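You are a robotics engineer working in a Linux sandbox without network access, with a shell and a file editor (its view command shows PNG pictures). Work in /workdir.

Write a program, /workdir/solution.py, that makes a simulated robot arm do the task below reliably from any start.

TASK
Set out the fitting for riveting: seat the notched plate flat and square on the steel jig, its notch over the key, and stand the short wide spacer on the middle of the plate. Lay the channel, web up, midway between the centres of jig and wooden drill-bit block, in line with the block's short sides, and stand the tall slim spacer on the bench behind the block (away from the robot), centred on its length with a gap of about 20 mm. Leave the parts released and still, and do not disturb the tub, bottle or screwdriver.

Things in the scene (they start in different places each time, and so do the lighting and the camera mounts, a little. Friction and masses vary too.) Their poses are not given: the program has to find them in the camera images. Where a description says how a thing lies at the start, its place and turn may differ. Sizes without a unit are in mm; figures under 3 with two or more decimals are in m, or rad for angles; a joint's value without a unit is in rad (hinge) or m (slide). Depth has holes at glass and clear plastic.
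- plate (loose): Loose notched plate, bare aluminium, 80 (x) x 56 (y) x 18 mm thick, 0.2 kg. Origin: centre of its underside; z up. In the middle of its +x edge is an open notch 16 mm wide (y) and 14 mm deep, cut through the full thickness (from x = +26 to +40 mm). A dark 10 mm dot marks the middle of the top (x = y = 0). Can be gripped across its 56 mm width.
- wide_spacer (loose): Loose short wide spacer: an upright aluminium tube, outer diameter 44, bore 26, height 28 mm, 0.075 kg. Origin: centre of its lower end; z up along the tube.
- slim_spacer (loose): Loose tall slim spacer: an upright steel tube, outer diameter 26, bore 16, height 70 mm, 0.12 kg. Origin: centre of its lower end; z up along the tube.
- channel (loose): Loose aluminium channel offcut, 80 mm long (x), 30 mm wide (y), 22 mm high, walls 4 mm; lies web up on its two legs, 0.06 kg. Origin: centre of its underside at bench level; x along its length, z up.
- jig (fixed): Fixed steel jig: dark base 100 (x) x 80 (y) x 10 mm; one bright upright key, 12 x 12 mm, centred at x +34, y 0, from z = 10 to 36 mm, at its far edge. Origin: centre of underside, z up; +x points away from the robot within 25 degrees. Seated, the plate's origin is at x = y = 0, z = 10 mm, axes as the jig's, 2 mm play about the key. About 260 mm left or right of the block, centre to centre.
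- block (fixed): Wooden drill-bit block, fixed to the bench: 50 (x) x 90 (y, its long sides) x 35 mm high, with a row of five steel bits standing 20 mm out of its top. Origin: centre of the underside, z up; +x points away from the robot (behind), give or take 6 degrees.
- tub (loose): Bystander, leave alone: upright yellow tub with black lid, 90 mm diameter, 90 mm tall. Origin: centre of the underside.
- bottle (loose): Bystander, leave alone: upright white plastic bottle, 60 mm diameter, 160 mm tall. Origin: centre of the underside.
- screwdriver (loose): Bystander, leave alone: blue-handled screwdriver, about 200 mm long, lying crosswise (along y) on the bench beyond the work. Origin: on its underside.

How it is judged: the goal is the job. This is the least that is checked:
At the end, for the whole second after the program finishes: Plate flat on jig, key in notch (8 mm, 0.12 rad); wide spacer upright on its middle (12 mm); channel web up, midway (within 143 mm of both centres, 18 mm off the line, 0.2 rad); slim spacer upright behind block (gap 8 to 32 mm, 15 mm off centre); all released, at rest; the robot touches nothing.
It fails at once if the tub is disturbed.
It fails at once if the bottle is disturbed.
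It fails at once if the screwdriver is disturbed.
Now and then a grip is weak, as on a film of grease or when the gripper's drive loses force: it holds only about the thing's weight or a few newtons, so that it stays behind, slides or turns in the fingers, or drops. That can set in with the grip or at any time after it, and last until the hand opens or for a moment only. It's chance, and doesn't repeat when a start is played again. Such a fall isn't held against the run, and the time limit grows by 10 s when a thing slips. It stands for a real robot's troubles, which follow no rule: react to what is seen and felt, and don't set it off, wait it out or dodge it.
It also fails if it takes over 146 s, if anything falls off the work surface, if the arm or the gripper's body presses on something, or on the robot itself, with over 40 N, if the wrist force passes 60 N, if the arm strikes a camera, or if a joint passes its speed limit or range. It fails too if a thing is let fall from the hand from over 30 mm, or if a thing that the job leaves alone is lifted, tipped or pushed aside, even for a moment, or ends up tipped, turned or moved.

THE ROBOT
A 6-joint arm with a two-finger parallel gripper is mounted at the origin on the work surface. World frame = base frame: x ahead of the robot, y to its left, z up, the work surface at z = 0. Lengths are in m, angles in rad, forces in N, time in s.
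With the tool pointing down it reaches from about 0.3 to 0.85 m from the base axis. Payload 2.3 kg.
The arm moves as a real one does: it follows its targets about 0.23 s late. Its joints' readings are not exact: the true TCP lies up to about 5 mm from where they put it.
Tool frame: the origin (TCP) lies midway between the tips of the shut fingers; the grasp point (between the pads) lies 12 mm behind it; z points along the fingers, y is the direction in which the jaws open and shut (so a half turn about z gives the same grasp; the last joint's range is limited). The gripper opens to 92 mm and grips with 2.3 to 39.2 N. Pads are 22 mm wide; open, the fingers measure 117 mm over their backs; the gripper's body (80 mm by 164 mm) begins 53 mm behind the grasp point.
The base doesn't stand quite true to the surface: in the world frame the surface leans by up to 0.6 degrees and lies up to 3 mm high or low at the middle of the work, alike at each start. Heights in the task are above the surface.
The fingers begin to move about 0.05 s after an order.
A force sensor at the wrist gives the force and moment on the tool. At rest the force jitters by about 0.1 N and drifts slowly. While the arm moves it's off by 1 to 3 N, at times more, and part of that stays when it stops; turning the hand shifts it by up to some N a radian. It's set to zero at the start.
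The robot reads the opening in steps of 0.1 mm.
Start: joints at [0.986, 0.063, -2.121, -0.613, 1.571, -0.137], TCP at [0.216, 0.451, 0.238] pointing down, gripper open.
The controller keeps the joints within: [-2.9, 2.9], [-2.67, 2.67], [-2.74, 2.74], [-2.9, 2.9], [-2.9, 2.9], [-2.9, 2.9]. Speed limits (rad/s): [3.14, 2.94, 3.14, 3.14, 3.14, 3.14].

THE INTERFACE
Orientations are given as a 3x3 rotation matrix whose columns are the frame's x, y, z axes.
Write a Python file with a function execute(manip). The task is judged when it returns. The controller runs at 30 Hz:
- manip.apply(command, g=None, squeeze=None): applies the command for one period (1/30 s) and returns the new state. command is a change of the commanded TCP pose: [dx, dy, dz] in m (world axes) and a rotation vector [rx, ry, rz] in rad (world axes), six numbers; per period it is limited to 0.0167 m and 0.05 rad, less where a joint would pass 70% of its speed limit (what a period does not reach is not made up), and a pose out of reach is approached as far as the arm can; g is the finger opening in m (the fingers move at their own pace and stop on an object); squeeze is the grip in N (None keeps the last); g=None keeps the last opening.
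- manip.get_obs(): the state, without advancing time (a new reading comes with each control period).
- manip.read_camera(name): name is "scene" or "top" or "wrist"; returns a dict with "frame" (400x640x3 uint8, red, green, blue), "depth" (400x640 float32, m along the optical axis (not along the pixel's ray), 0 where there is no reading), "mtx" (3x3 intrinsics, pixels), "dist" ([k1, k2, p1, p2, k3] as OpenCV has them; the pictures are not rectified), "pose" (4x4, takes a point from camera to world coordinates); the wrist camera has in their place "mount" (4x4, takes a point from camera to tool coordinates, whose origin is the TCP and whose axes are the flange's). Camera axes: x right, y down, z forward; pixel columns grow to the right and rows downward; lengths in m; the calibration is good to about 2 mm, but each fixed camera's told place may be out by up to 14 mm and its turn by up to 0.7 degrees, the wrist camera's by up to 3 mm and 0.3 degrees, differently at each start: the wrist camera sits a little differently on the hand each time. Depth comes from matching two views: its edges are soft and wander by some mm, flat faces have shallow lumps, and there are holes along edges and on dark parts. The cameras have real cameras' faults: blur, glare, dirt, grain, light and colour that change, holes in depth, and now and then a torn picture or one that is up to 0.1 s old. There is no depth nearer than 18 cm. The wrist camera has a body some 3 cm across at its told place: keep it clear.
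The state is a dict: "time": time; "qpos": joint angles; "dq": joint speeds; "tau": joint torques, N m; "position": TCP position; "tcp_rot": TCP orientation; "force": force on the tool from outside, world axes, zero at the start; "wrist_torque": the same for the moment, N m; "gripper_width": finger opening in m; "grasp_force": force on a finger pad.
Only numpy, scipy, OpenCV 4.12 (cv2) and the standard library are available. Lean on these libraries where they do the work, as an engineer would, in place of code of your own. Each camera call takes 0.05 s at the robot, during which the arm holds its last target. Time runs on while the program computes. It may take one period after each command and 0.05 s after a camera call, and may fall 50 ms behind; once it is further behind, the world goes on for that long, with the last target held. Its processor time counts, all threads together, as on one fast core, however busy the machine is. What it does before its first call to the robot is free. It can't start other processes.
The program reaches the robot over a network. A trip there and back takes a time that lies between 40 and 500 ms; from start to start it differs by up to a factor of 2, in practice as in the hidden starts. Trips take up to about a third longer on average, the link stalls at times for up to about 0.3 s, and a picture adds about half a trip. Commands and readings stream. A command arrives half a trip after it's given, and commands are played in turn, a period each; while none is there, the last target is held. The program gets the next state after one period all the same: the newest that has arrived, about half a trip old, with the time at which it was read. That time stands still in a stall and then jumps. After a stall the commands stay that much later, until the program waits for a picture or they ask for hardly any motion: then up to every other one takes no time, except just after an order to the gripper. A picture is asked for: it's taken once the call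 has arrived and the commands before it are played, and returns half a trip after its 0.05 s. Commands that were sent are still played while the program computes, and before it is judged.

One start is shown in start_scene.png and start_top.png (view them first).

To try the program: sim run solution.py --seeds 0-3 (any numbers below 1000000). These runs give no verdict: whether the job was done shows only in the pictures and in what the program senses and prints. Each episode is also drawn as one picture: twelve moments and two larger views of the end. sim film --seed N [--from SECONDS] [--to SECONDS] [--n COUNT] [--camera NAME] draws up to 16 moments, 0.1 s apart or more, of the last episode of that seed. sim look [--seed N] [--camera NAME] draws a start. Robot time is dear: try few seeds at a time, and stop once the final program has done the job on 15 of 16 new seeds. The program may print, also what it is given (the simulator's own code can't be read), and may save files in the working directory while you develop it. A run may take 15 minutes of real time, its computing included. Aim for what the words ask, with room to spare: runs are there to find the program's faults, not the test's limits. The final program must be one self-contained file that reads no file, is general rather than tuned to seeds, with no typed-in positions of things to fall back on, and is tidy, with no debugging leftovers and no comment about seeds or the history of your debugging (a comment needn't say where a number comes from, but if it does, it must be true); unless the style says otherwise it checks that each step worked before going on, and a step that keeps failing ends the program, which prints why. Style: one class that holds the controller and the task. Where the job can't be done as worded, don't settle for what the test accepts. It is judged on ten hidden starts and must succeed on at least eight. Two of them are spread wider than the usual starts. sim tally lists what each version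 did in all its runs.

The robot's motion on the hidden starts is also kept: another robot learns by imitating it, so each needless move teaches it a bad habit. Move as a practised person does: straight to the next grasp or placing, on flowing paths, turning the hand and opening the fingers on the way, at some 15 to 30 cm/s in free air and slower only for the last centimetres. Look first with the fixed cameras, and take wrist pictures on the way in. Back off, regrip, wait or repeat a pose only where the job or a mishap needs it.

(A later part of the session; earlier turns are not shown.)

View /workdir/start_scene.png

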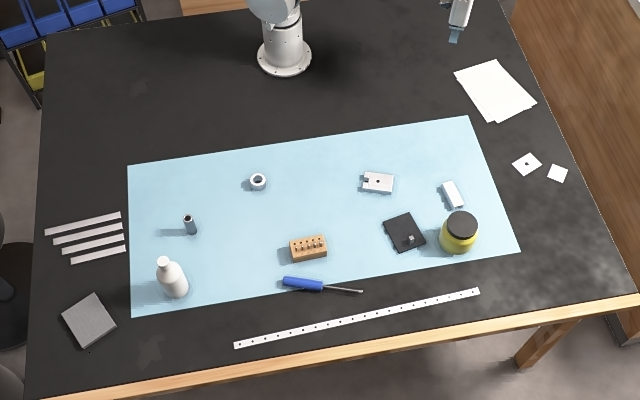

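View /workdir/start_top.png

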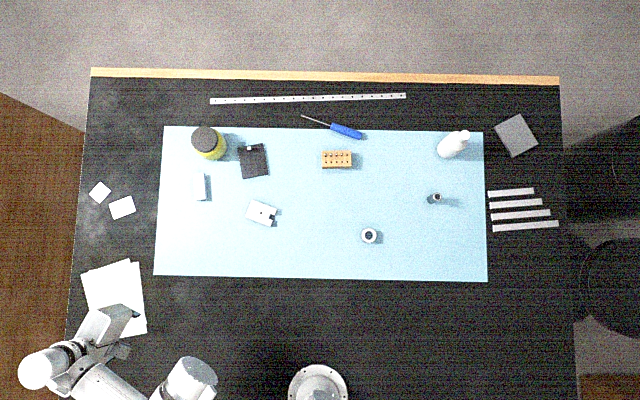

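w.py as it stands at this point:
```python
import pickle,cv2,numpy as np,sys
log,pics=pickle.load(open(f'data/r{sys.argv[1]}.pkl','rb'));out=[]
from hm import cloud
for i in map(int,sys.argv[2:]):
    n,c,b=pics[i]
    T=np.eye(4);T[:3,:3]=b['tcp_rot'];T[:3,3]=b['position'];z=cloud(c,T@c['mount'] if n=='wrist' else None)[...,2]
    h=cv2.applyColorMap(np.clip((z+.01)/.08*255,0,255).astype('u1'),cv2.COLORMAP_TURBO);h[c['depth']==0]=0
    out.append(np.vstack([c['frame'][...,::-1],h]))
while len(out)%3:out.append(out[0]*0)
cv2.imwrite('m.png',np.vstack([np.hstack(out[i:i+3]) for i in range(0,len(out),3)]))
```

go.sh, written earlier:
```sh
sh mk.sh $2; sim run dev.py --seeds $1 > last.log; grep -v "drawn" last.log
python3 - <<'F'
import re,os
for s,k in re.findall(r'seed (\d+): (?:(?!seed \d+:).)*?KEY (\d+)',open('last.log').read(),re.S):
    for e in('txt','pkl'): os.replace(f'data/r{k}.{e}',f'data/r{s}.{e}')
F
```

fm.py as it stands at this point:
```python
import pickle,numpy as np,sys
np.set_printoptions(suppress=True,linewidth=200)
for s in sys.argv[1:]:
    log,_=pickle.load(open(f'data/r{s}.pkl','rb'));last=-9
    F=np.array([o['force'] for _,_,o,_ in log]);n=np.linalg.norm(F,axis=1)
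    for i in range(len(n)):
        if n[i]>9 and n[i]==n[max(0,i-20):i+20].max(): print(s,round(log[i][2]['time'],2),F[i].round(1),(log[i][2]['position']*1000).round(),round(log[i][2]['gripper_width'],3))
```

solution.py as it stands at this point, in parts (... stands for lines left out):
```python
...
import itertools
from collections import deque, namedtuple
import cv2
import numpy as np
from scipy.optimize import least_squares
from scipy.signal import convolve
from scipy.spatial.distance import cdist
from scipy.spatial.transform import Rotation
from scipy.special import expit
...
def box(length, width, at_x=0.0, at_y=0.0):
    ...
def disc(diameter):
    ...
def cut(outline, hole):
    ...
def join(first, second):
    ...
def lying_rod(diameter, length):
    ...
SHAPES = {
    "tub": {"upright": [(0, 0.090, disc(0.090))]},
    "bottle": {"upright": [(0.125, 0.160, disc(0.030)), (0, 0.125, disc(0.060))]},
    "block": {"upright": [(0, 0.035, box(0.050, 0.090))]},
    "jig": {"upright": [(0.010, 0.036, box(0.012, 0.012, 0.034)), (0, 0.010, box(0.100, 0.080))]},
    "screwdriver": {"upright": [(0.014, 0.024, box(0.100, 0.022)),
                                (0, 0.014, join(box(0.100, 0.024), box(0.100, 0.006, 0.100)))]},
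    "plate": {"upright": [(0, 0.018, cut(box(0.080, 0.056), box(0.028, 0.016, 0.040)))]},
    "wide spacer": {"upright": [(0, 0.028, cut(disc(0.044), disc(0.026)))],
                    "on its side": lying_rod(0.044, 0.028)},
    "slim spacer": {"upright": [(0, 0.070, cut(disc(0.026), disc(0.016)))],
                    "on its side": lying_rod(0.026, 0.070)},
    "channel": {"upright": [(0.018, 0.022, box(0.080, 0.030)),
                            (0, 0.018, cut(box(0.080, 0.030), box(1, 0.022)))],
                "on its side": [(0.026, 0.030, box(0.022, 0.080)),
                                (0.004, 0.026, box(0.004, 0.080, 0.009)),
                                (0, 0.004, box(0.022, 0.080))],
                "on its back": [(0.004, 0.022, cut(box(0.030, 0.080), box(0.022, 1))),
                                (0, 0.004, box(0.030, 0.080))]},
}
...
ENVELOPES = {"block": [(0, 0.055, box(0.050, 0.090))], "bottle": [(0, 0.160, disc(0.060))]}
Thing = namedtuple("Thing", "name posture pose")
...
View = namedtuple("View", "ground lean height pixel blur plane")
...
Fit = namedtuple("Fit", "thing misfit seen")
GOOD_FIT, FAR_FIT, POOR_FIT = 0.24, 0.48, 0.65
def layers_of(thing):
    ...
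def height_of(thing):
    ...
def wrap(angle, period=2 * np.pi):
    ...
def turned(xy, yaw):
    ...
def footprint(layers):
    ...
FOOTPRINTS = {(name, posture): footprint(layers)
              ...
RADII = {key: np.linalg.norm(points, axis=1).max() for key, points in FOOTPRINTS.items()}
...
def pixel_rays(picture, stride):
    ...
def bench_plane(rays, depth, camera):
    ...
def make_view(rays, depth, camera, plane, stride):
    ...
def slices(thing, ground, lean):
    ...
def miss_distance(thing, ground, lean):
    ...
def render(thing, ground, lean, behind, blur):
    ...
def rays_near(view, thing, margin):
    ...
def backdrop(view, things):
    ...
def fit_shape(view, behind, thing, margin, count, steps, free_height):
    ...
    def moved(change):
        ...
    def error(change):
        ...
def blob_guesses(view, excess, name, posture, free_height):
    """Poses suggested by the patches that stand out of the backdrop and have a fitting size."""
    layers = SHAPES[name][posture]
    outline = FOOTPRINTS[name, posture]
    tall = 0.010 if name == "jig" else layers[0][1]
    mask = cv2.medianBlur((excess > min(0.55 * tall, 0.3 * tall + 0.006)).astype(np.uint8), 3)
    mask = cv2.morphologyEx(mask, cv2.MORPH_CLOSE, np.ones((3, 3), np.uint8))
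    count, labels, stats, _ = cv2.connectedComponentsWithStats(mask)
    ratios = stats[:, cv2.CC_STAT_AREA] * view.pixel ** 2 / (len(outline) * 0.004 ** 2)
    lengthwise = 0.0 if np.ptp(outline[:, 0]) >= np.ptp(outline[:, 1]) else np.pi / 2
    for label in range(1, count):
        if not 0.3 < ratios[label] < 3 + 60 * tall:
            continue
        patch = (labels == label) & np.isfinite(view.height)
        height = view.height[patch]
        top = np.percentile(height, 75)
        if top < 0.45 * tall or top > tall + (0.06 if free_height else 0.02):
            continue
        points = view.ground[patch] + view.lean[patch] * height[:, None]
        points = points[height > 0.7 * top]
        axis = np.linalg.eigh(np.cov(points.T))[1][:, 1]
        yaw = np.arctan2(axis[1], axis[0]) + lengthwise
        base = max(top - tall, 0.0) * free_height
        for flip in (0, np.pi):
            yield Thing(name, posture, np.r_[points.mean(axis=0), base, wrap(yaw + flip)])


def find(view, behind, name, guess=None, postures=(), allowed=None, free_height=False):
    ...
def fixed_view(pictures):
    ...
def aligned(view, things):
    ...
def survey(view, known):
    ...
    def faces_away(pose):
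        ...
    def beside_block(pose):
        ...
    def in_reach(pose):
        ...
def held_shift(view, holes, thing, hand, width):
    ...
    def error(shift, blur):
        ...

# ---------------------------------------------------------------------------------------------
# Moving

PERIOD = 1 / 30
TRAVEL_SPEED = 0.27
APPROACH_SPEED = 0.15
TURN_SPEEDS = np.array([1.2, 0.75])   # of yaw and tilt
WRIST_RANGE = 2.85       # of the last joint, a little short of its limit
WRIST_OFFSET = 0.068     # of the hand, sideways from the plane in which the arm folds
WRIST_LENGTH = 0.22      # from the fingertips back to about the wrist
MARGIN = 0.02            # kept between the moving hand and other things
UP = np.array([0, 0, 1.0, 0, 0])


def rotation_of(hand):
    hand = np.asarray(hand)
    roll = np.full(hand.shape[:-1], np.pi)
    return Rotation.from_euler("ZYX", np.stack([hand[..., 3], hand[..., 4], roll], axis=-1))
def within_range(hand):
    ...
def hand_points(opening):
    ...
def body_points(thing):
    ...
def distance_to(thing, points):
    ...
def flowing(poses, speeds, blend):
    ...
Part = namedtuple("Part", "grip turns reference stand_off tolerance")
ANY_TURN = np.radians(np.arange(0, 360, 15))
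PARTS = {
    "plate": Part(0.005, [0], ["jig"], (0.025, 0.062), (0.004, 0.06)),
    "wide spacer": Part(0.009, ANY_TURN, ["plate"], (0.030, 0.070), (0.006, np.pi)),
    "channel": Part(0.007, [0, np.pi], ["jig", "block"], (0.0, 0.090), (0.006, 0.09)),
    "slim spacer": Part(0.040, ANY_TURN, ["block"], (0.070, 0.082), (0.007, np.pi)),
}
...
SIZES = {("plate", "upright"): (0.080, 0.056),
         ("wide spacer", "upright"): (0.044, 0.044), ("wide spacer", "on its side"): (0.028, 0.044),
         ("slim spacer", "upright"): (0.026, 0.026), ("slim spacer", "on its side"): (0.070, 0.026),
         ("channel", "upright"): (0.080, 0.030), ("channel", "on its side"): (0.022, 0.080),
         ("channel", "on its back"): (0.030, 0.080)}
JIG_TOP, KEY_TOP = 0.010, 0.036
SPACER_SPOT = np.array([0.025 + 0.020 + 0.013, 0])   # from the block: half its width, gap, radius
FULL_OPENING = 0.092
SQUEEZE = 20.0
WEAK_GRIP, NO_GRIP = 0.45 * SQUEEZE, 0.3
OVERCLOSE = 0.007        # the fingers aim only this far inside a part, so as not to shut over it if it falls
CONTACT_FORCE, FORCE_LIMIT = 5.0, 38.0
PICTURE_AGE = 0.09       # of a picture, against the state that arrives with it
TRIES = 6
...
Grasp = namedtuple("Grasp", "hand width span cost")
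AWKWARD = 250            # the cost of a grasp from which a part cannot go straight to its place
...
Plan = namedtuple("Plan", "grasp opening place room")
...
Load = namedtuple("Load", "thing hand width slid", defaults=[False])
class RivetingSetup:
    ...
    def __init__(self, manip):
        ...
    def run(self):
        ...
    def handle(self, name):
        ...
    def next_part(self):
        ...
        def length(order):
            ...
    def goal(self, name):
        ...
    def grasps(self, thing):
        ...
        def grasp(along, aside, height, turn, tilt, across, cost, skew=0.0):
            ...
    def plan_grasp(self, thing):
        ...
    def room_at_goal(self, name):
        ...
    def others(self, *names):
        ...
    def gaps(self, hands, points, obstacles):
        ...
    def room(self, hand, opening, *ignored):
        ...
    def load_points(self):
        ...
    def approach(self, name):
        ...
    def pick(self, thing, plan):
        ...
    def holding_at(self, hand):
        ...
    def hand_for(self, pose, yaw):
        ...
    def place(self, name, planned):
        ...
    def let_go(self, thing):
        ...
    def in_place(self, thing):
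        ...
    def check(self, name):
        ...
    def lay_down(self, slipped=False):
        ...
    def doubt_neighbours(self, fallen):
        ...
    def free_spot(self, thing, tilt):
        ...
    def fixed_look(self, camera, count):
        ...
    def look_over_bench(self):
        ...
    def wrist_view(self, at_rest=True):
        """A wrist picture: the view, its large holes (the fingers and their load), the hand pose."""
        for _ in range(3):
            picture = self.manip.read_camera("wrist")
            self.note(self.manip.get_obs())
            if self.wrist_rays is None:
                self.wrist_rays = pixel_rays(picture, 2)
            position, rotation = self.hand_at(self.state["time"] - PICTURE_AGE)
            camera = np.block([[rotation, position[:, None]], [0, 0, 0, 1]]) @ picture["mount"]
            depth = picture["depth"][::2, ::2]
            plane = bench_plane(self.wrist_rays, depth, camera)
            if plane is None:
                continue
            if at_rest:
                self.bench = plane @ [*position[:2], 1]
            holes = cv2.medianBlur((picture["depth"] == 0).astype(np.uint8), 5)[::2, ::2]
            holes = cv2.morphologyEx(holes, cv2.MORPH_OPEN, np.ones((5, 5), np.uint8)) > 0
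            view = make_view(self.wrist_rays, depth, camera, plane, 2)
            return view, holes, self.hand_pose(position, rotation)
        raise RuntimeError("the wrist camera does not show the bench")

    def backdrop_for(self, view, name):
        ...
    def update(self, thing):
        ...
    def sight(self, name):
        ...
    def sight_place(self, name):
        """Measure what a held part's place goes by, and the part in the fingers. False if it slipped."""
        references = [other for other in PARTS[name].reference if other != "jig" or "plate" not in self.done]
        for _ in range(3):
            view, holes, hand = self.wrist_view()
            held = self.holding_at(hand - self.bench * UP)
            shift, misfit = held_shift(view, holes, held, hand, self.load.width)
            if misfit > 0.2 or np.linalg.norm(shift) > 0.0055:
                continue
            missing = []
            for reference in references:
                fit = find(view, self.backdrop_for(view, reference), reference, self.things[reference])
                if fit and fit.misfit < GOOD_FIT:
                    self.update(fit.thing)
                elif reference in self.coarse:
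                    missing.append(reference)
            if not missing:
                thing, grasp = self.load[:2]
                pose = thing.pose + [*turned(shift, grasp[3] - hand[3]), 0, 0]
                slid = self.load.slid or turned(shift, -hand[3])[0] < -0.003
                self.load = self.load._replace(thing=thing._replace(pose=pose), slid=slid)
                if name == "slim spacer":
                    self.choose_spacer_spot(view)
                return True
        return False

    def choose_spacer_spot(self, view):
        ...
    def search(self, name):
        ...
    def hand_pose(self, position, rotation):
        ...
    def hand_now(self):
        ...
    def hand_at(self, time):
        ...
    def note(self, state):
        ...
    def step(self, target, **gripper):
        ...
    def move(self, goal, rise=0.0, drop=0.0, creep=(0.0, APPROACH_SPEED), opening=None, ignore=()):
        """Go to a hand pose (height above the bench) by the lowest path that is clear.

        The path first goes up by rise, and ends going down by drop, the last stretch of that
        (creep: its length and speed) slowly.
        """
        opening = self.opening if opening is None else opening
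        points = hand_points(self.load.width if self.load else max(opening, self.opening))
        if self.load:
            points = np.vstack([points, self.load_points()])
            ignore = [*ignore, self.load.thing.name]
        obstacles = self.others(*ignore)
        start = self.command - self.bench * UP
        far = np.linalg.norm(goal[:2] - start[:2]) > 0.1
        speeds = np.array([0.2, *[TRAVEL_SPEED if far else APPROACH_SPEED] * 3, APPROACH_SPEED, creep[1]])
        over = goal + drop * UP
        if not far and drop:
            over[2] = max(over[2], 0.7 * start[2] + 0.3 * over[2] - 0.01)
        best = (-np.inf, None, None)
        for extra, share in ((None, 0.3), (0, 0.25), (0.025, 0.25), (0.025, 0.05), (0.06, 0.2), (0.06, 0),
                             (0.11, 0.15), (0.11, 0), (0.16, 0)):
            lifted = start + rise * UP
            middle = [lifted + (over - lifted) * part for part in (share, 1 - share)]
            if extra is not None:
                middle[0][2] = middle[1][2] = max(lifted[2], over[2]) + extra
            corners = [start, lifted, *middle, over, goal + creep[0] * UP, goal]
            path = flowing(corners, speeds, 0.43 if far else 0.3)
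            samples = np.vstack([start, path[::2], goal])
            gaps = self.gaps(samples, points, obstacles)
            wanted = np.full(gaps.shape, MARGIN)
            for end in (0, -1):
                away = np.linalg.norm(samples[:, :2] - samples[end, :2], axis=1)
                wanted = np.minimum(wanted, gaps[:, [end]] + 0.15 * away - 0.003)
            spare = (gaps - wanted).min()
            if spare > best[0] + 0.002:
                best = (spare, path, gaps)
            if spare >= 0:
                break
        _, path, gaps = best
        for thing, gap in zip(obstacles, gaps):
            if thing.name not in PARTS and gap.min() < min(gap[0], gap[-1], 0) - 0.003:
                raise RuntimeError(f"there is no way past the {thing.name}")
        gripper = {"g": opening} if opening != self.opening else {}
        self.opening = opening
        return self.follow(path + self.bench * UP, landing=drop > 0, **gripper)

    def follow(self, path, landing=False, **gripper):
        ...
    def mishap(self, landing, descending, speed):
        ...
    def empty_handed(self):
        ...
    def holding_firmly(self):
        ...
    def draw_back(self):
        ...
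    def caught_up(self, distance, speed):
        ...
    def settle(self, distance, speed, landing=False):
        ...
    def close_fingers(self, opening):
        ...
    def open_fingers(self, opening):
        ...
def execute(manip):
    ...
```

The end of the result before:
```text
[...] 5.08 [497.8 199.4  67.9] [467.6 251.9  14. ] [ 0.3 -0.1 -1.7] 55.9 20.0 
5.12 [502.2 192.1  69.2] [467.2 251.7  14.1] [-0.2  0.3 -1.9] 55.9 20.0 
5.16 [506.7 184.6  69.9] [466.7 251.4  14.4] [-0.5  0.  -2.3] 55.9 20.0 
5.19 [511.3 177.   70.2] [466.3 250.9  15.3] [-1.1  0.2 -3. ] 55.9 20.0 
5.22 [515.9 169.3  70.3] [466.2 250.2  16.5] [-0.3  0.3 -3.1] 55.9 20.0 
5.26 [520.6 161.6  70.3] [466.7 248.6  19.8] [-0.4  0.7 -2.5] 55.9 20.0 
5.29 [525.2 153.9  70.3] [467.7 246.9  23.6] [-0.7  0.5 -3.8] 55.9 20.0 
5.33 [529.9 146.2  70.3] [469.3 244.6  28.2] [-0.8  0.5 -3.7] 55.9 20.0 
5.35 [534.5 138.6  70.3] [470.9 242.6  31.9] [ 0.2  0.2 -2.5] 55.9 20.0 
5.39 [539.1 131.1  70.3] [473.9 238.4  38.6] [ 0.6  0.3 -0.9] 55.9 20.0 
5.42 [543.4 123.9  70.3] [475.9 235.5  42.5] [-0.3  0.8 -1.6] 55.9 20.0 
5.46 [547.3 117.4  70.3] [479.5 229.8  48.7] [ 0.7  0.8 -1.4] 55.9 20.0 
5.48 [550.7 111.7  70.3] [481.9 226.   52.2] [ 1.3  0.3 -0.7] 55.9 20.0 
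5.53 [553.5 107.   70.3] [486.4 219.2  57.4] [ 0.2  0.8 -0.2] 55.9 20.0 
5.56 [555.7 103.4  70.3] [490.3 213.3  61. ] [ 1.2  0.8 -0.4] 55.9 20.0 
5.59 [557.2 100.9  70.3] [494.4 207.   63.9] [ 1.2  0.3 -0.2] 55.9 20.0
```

```bash
cd /workdir; python3 - <<'E'
s=open('solution.py').read()
def R(a,b):
    global s
    assert s.count(a)==1,a
    s=s.replace(a,b)
R('''        for extra, share in ((None, 0.3), (0, 0.25), (0.025, 0.25), (0.025, 0.05), (0.06, 0.2), (0.06, 0),
                             (0.11, 0.15), (0.11, 0), (0.16, 0)):
            lifted = start + rise * UP
''','''        lifted = start + rise * UP
        for extra, share in ARCHES:
''')
R("UP = np.array",'''# Paths to try, the shortest first: how far above the higher end to travel (None: straight), and the
# share of the way spent getting up there.
ARCHES = [(None, 0.3), (0, 0.25), (0, 0), (0.02, 0.25), (0.02, 0.05), (0.04, 0.25), (0.04, 0.05),
          (0.07, 0.2), (0.07, 0), (0.11, 0.15), (0.11, 0), (0.16, 0)]
UP = np.array''')
R("[1.2, 0.75]","[1.35, 0.75]")
R('''        points = points[height > 0.7 * top]
''','''        points = points[height > 0.7 * top]
        if len(points) < 3:
            continue
''')
R('''        for _ in range(3):
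            view, holes, hand = self.wrist_view()''','''        for limit in (GOOD_FIT, GOOD_FIT, FAR_FIT):
            view, holes, hand = self.wrist_view()''')
R('''                if fit and fit.misfit < GOOD_FIT:
                    self.update''','''                if fit and fit.misfit < limit:
                    self.update''')
open('solution.py','w').write(s)
E
cat > t4.py <<'E'
from solution import *
import pickle
d=pickle.load(open('data/f1.pkl','rb'))
class M:
    def get_obs(s): return d['obs']
    def read_camera(s,n): return d[n][0]
r=RivetingSetup(M());r.look_over_bench();g=r.goal('slim spacer').pose;t=r.things['slim spacer']
r.load=Load(t,np.r_[t.pose[:2],.042,0,0],.026);r.command=r.hand_for(np.r_[g[:2]-turned([.07,0],g[3]),.082],g[3])
r.follow=lambda p,**k:print((p[::2,[0,2]]*1000).round().T)
r.move(r.hand_for(g,g[3]),drop=.0574,creep=(.012,.05),ignore=['jig','plate'])
E
python3 t4.py; python3 -m pyflakes solution.py 2>&1 | head; awk 'length>110' solution.py
```

```text
[[564. 566. 571. 579. 589. 599. 609. 619. 627. 632. 634. 634. 634. 634.
  634. 634. 634. 634. 634. 634. 634. 634.]
 [124. 124. 124. 124. 124. 124. 124. 124. 122. 117. 109.  99.  89.  79.
   69.  60.  53.  49.  46.  43.  42.  42.]]
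```

```bash
cd /workdir; sim run solution.py --seeds 100-107 | tee f1.log
```

```text
seed 100: ran (34.21 s, 0.28 s of it while the program computed)
  peaks (forces smoothed over 0.04 s; joint_speed as a share of its limit): {'wrist_N': 22.11, 'joint_speed': 0.31}
  printed:
    all four parts are in place
seed 101: ran (39.68 s, 0.36 s of it while the program computed)
  peaks (forces smoothed over 0.04 s; joint_speed as a share of its limit): {'wrist_N': 13.83, 'joint_speed': 0.29}
  printed:
    the plate slipped out of the fingers
    all four parts are in place
seed 102: ran (40.45 s, 0.41 s of it while the program computed)
  peaks (forces smoothed over 0.04 s; joint_speed as a share of its limit): {'wrist_N': 11.26, 'joint_speed': 0.39}
  printed:
    putting the channel down to grip it afresh
    the channel slipped out of the fingers
    all four parts are in place
seed 103: ran (36.23 s, 0.26 s of it while the program computed)
  peaks (forces smoothed over 0.04 s; joint_speed as a share of its limit): {'wrist_N': 12.63, 'joint_speed': 0.57}
  printed:
    the slim spacer's spot is shifted by [-8.  3.] mm to keep it clear
    all four parts are in place
seed 104: ran (36.57 s, 0.33 s of it while the program computed)
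  peaks (forces smoothed over 0.04 s; joint_speed as a share of its limit): {'wrist_N': 18.69, 'joint_speed': 0.33}
  printed:
    the channel slipped out of the fingers
    all four parts are in place
seed 105: ran (7.79 s, 0.31 s of it while the program computed)
  peaks (forces smoothed over 0.04 s; joint_speed as a share of its limit): {'wrist_N': 5.96, 'joint_speed': 0.16}
  printed:
    stopped: there is no room for the slim spacer behind the block
seed 106: ran (45.88 s, 0.58 s of it while the program computed)
  peaks (forces smoothed over 0.04 s; joint_speed as a share of its limit): {'wrist_N': 16.63, 'joint_speed': 0.41}
  printed:
    the plate is not in its place
    the wide spacer slipped out of the fingers
    all four parts are in place
seed 107: ran (37.32 s, 0.35 s of it while the program computed)
  peaks (forces smoothed over 0.04 s; joint_speed as a share of its limit): {'wrist_N': 10.33, 'joint_speed': 0.44}
  printed:
    the channel slipped out of the fingers
    all four parts are in place
seed 100 drawn, picture: /workdir/pics/film_45_100.png
seed 101 drawn, picture: /workdir/pics/film_45_101.png
seed 102 drawn, picture: /workdir/pics/film_45_102.png
seed 103 drawn, picture: /workdir/pics/film_45_103.png
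seed 104 drawn, picture: /workdir/pics/film_45_104.png
seed 105 drawn, picture: /workdir/pics/film_45_105.png
seed 106 drawn, picture: /workdir/pics/film_45_106.png
seed 107 drawn, picture: /workdir/pics/film_45_107.png
8 run
```

```bash
cd /workdir; sh go.sh 105; sh go.sh 106; cut -c1-420 data/r105.txt; grep -E "find|held|check|touched|PRINT" data/r106.txt | cut -c1-130; python3 w.py 105 3 0; sim film --seed 103 --from 0 --to 36 --n 16 --camera wrist
```

View /workdir/m.png

View /workdir/pics/film_45_103.png

View /workdir/pics/film_45_106.png

```text
seed 105: ran (7.8 s, 0.32 s of it while the program computed)
  peaks (forces smoothed over 0.04 s; joint_speed as a share of its limit): {'wrist_N': 6.05, 'joint_speed': 0.16}
  printed:
    KEY 4211479
    6.47 PRINT stopped: there is no room for the slim spacer behind the block
1 run
seed 106: ran (35.23 s, 0.49 s of it while the program computed)
  peaks (forces smoothed over 0.04 s; joint_speed as a share of its limit): {'wrist_N': 16.6, 'joint_speed': 0.41}
  printed:
    KEY 4173976
    9.57 check channel True err [-0.1  0.6 -1.2 -1.7]
    17.02 check slim spacer True err [ 0.3  0.7 -3.  -0. ]
    27.30 check plate True err [-0.6  0.4 -1.2 -0.2]
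    33.77 check wide spacer True err [ 0.   0.4 -2.8  0. ]
    33.88 PRINT all four parts are in place
1 run
0.33 look_over_bench tub[  728.   392. -1627.] bottle[  731.  -432. -1891.] block[689.  58.   5.] screwdriver[ 781.  -50. 1790.] plate[ 488.  -90. -122.] channel[543.  10. 962.] wide spacer[ 589. -419.  614.] slim spacer[ 596.  293. -164.] jig[ 684. -203.    7.]
2.60 move [595.9 292.9 120.  621.7   0. ] arrived
2.89 settle arrived F[ 0.9 -0.   0.1]
3.06 wrist_view #2 bench 4.7
3.06   find slim spacer ('upright', [583.6, 284.2, 0.0, 2041.7], 0.089, 3.35)
3.96 move [583.6 284.2  40.  470.9   0. ] arrived
4.05 settle arrived F[ 0.2 -0.2 -0.1]
4.49 pick True room 22.0 w 0.0258 gf 19.7
6.03 move [666.   49.7 124.    4.9   0. ] arrived
6.28 settle arrived F[ 0.1 -0.5 -1.8]
6.47 wrist_view #3 bench 3.4
6.47   held slim spacer [-2.4 -0.9] 0.027
6.47   find block ('upright', [674.7, 50.2, 0.0, 9.3], 0.147, 1.29)
6.47 PRINT stopped: there is no room for the slim spacer behind the block
3.10   find channel ('upright', [587.0, 271.7, 0.0, -1820.5], 0.081, 1.06)
7.19   held channel [0.2 0.3] 0.046
7.19   find jig ('upright', [679.5, 64.0, 0.0, -198.3], 0.116, 0.93)
7.19   find block ('upright', [686.2, -195.5, 0.0, -4.1], 0.123, 1.37)
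9.57   find channel ('upright', [682.7, -65.1, -1.2, -5.7], 0.063, 1.0)
9.57 check channel True err [-0.1  0.6 -1.2 -1.7]
11.12   find slim spacer ('upright', [598.8, -243.4, 0.0, 1421.0], 0.106, 3.25)
14.25   held slim spacer [-1.7 -1.5] 0.032
14.25   find block ('upright', [684.9, -198.8, 0.0, -4.5], 0.155, 1.3)
17.02   find slim spacer ('upright', [743.2, -198.4, -3.0, -4.5], 0.096, 3.28)
17.02 check slim spacer True err [ 0.3  0.7 -3.  -0. ]
20.30   find plate ('upright', [466.2, -176.2, 0.0, 2891.7], 0.086, 0.98)
25.15   held plate [1.4 0.2] 0.047
25.15   find jig ('upright', [678.7, 65.4, 0.0, -184.2], 0.179, 0.55)
27.30   find plate ('upright', [678.1, 65.9, 8.8, -184.4], 0.078, 1.04)
27.30 check plate True err [-0.6  0.4 -1.2 -0.2]
28.73   find wide spacer ('upright', [547.3, 13.2, 0.0, -469.0], 0.169, 1.44)
31.69   held wide spacer [-1.   0.3] 0.022
31.69   find plate ('upright', [678.2, 66.2, 8.8, -185.5], 0.097, 1.02)
33.77   find wide spacer ('upright', [678.2, 66.6, 25.2, -185.4], 0.134, 1.81)
33.77 check wide spacer True err [ 0.   0.4 -2.8  0. ]
33.88 PRINT all four parts are in place
picture: /workdir/pics/part_1_103.png
```

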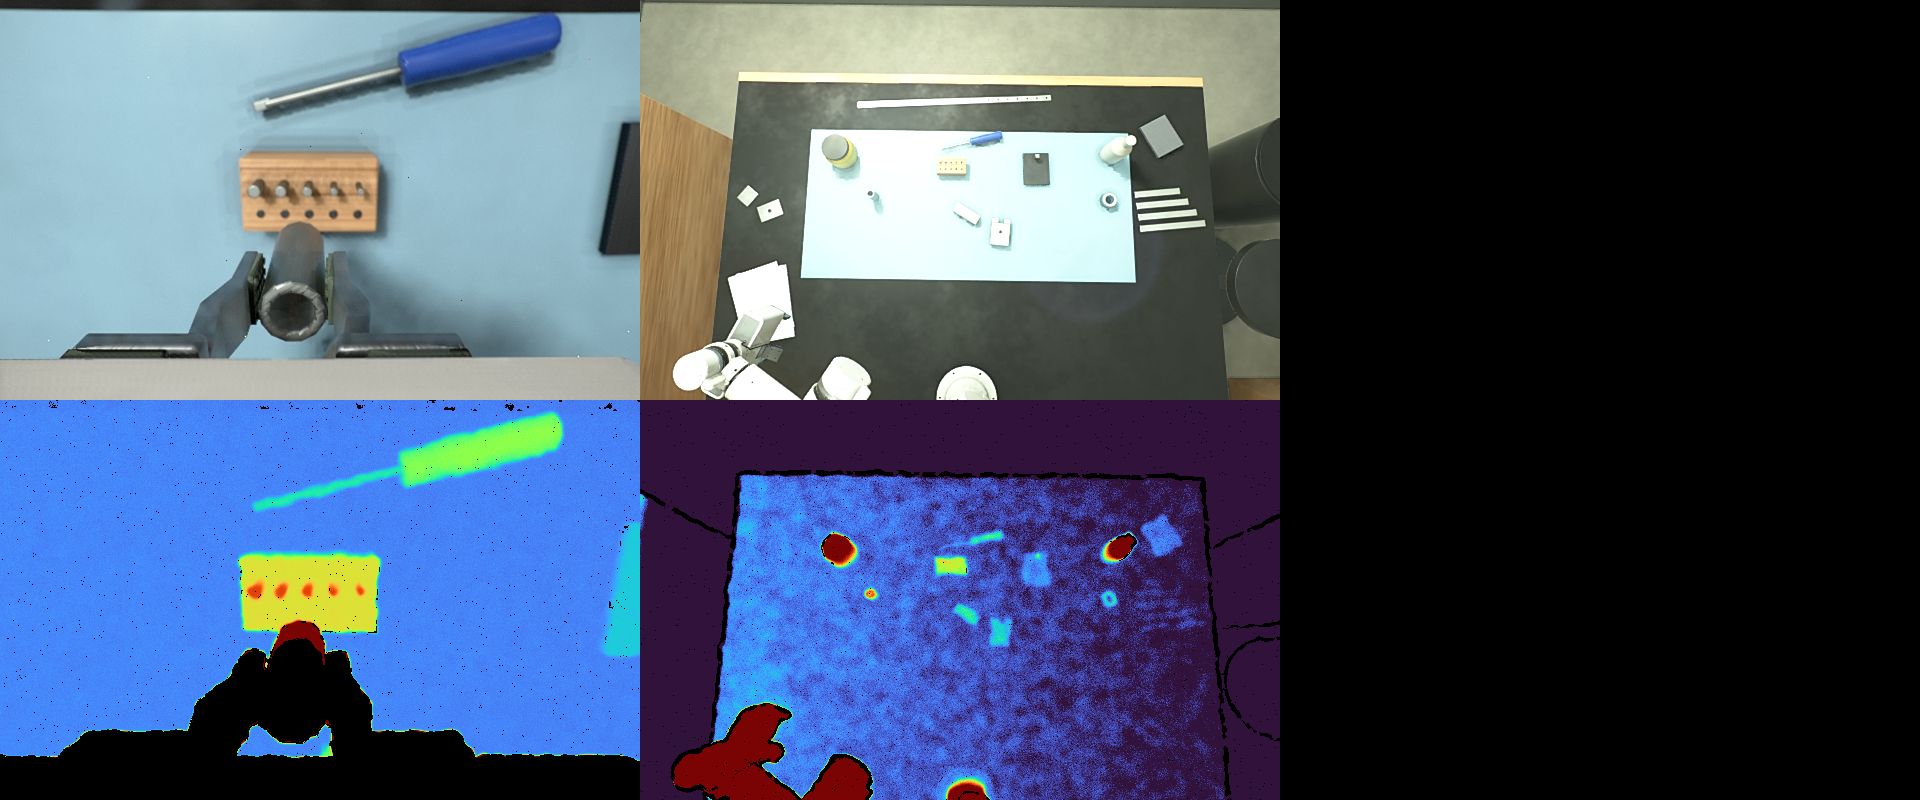

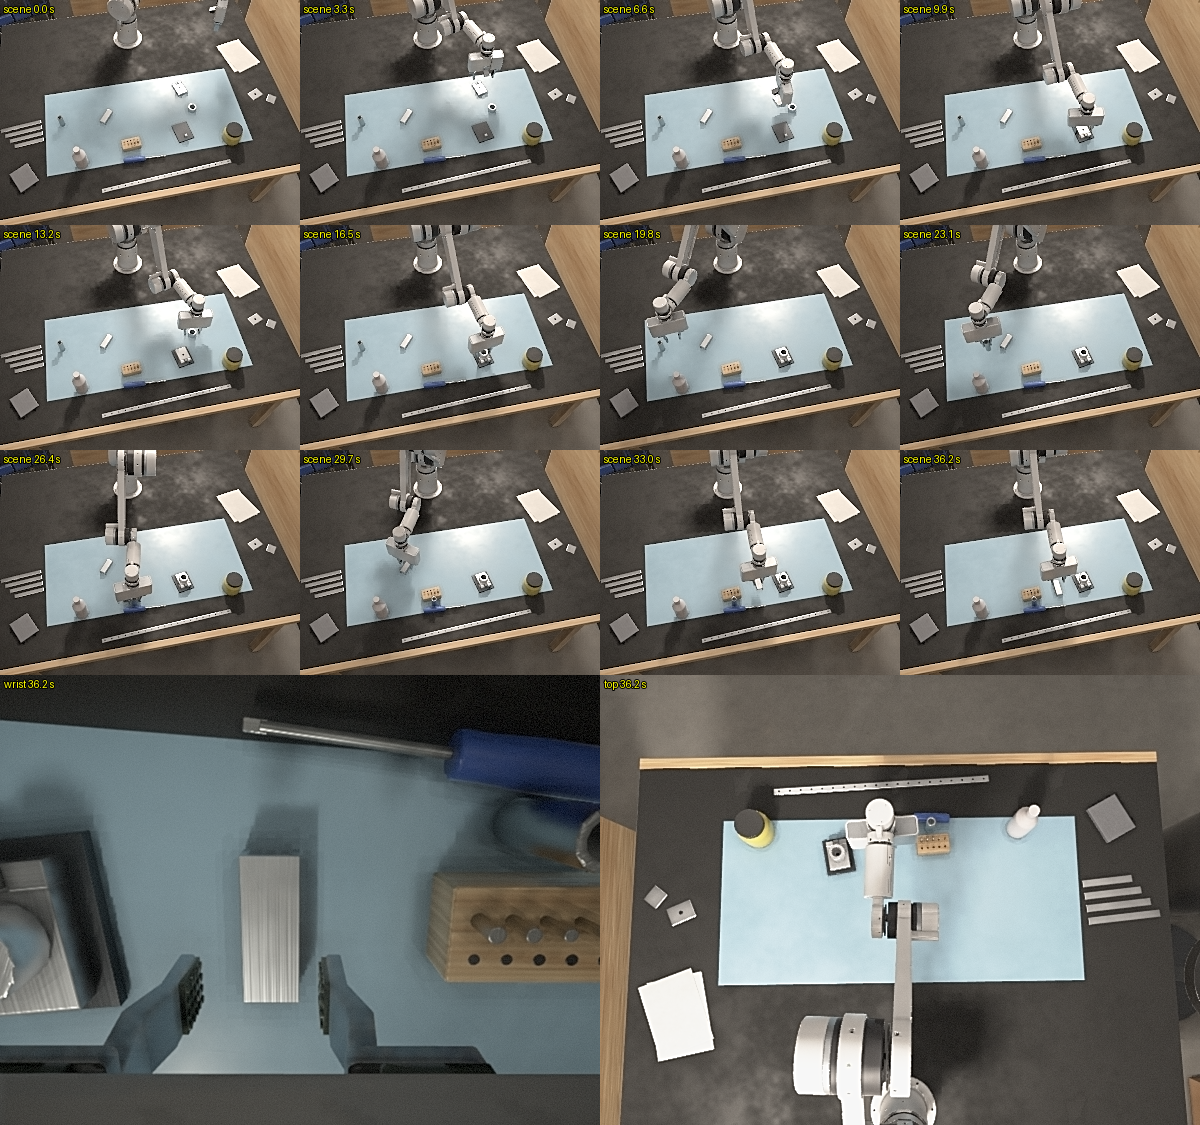

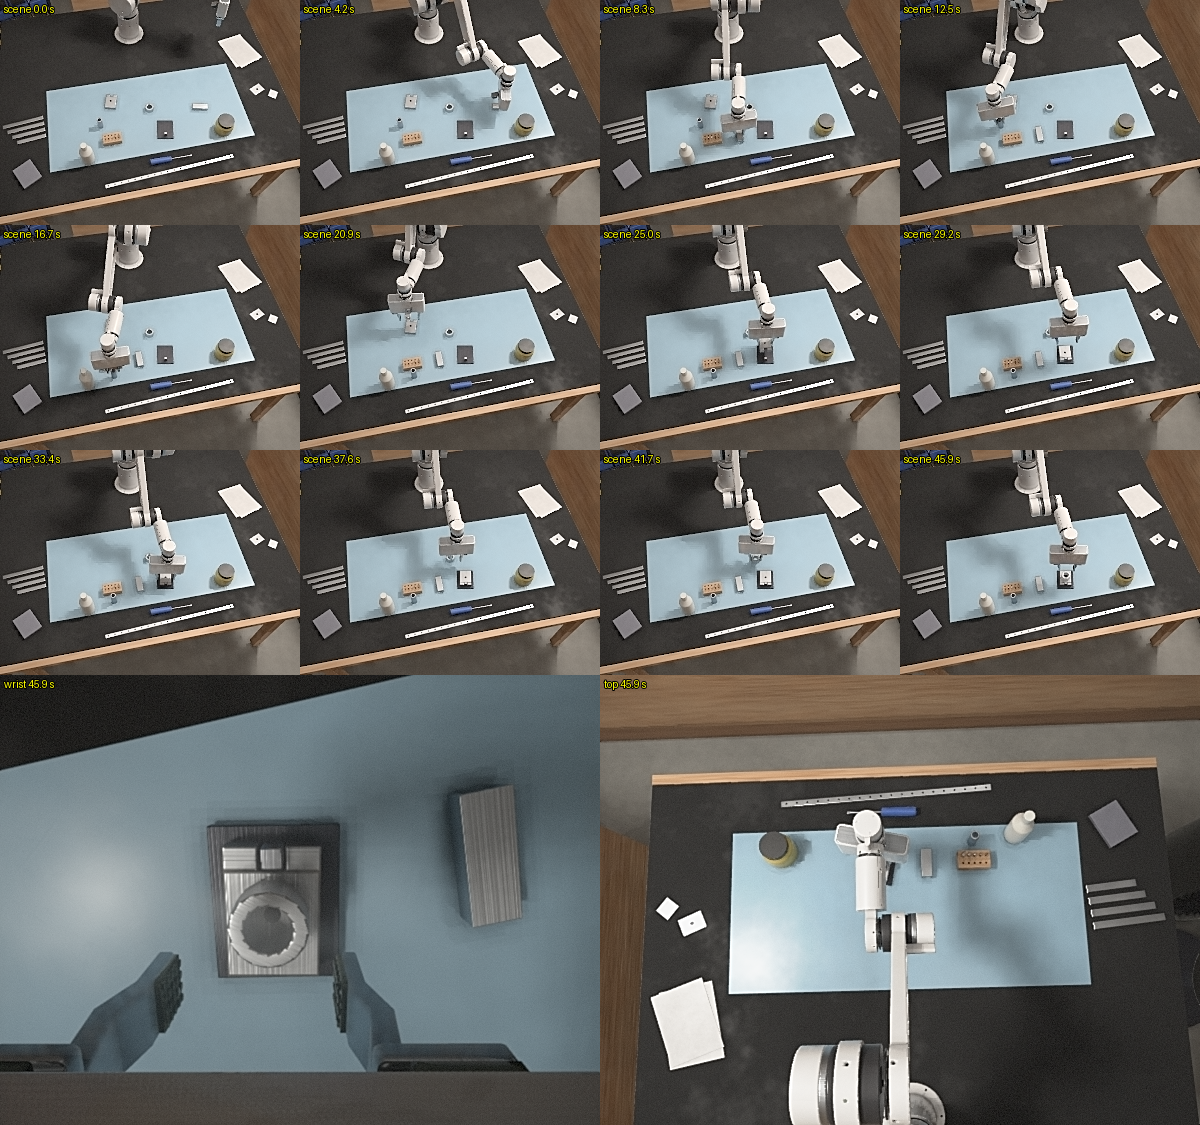

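```bash
cd /workdir; cat > x4.py <<'E'
RivetingSetup.next_part=lambda s:"slim spacer"
def _c(self,v): raise RuntimeError("look only")
RivetingSetup.choose_spacer_spot=_c
E
sh go.sh 103 x4.py >/dev/null; cat > t5.py <<'E'
from solution import *
import pickle,re
np.set_printoptions(suppress=True,linewidth=200)
def wv(c,b):
    T=np.eye(4);T[:3,:3]=b['tcp_rot'];T[:3,3]=b['position'];T=T@c['mount'];rays=pixel_rays(c,2);D=c['depth'][::2,::2]
    holes=cv2.medianBlur((c["depth"]==0).astype(np.uint8),5)[::2,::2];holes=cv2.morphologyEx(holes,cv2.MORPH_OPEN,np.ones((5,5),np.uint8))>0
    return make_view(rays,D,T,bench_plane(rays,D,T),2),holes
for s in (103,105):
    _,pics=pickle.load(open(f'data/r{s}.pkl','rb'));view,_=wv(*pics[3][1:])
    block=find(view,backdrop(view,[]),'block',postures=['upright'],allowed=lambda p:np.cos(p[3])>.5).thing.pose
    raised=cv2.medianBlur(((view.height>0.003)&(view.height<0.04)).astype(np.uint8),3)>0
    p=view.ground[raised]+view.lean[raised]*view.height[raised,None];p=turned(p-block[:2],-block[3])-SPACER_SPOT;p=p[(p[:,0]>-.02)&(np.linalg.norm(p,axis=1)<.05)]
    print(s,'rows gap 20,17,15,12,9; cols side -12,-6,0,6,12')
    print(np.array([[(cdist([[(g-20)/1e3,y/1e3]],p).min()-.013)*1e3 for y in(-12,-6,0,6,12)] for g in(20,17,15,12,9)]).round(1))
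for s in (0,1,2,3,4,5,6,8,9,10,20,21,22,106):
  try: L=open(f'data/r{s}.txt').read();_,pics=pickle.load(open(f'data/r{s}.pkl','rb'))
  except: continue
  for name,w,grip in(('plate',.056,.007),('channel',.03,.009)):
    i=int(re.findall(r'#(\d+) .*\n.*held '+name,L)[-1]);err=re.findall(f'check {name} True err (.*)',L)[-1]
    _,c,b=pics[i];view,holes=wv(c,b);yaw=np.arctan2(b['tcp_rot'][1,0],b['tcp_rot'][0,0]);hand=np.r_[b['position'],yaw,0]
    if b['gripper_width']>w+.001: continue
    tips=hand[2]-view.plane@[hand[0],hand[1],1];thing=Thing(name,'upright',np.r_[hand[:2],tips-grip,yaw])
    ground,lean=view.ground.reshape(-1,2),view.lean.reshape(-1,2);near=rays_near(view,thing,.01)
    ahead,aside=turned(ground[near]+tips*lean[near]-hand[:2],-hand[3]).T
    near=near[(ahead>0.018)|((ahead>0.005)&(abs(aside)<w/2-0.006))];near=near[abs(miss_distance(thing,ground[near],lean[near]))<0.007]
    g,l=ground[near],lean[near];cov=holes.flat[near]|(view.height.flat[near]>thing.pose[2]-.004)
    x=np.zeros(3)
    for blur in(.0015,.0006): x=least_squares(lambda x:expit((.0005-miss_distance(thing._replace(pose=thing.pose+[x[0],x[1],0,30*x[2]]),g,l))/blur)-cov,x,x_scale=.01).x
    print(s,name,(turned(x[:2],-yaw)*1e3).round(1),round(x[2]*30e3),err)
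E
python3 t5.py
```

```text
103 rows gap 20,17,15,12,9; cols side -12,-6,0,6,12
[[-7.  -6.9 -5.5 -4.3 -3.2]
 [-4.  -3.9 -2.9 -1.3 -0.5]
 [-2.  -1.9 -1.1  0.7  1.4]
 [ 1.   1.1  1.8  3.7  4.3]
 [ 4.   4.1  4.6  6.7  7.2]]
105 rows gap 20,17,15,12,9; cols side -12,-6,0,6,12
[[ -7.2  -7.9  -9.3  -9.4 -12. ]
 [ -4.5  -4.9  -6.4  -6.4  -9.7]
 [ -2.6  -2.9  -4.4  -4.9  -8.1]
 [  0.3   0.1  -1.4  -2.5  -5.8]
 [  3.3   3.    1.6   0.1  -3.1]]
1 plate [-0.3  2.2] 20 [-0.8 -0.1 -0.8 18.9]
1 channel [-0.1  2.7] 0 [-0.5  0.3 -0.9  1.5]
2 plate [-2.7  0.1] -1 [-0.5  0.8 -0.5 -0.4]
2 channel [15.6  1.3] -26 [ 0.1  0.1 -0.8  7.8]
3 plate [0.  0.3] 5 [-0.9  0.6 -0.9 -0.1]
3 channel [-0.3  0.3] 12 [-0.7  0.4 -1.   4.2]
4 plate [-0.5  0.3] 21 [-1.2  0.3 -0.4  8.4]
4 channel [-0.6  1. ] -9 [-0.4  0.2 -0.4  0.6]
5 plate [ 1.  -0.2] -2 [-0.5  1.  -0.4 -3.6]
5 channel [0.1 0.6] -10 [-0.6 -0.3 -0.6  9.9]
6 plate [ 1.7 -0.6] 4 [-1.   0.8 -0.7 -2.9]
6 channel [-0.8  0.8] -40 [-1.2  0.7 -0.9 -5.6]
8 plate [-0.1  1.3] 13 [-1.   0.2 -1.  -1.3]
8 channel [-1.1  1.4] -1 [-0.5  0.4 -1.2 -0.9]
9 plate [ 1.4 -0.6] -5 [ -1.1   0.2  -0.7 -14.1]
9 channel [-0.2  0.4] -19 [ 0.5 -0.3 -0.6 -1.8]
10 plate [0.9 2.6] 4 [-0.8  0.3 -0.2 -3.4]
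10 channel [-1.2  3.3] -8 [-0.   0.2 -0.3 -0.9]
20 plate [1.3 0.9] -15 [-0.8  0.3 -0.6 -2.8]
20 channel [-0.6  1.4] -12 [-0.   0.1 -0.8 13.8]
21 plate [-0.2  0.7] -4 [-0.8  0.5 -0.8  4.2]
21 channel [1.3 0.8] -6 [-0.6  0.3 -0.5 -0.8]
22 plate [0.4 0.1] 13 [-1.  -0.1 -0.4  2.2]
22 channel [-1.1  1. ] -11 [ 0.4 -0.1 -0.5  5.3]
106 plate [ 2.  -0.1] -91 [-0.6  0.4 -1.2 -0.2]
106 channel [-0.3  0.1] 6 [-0.1  0.6 -1.2 -1.7]
```

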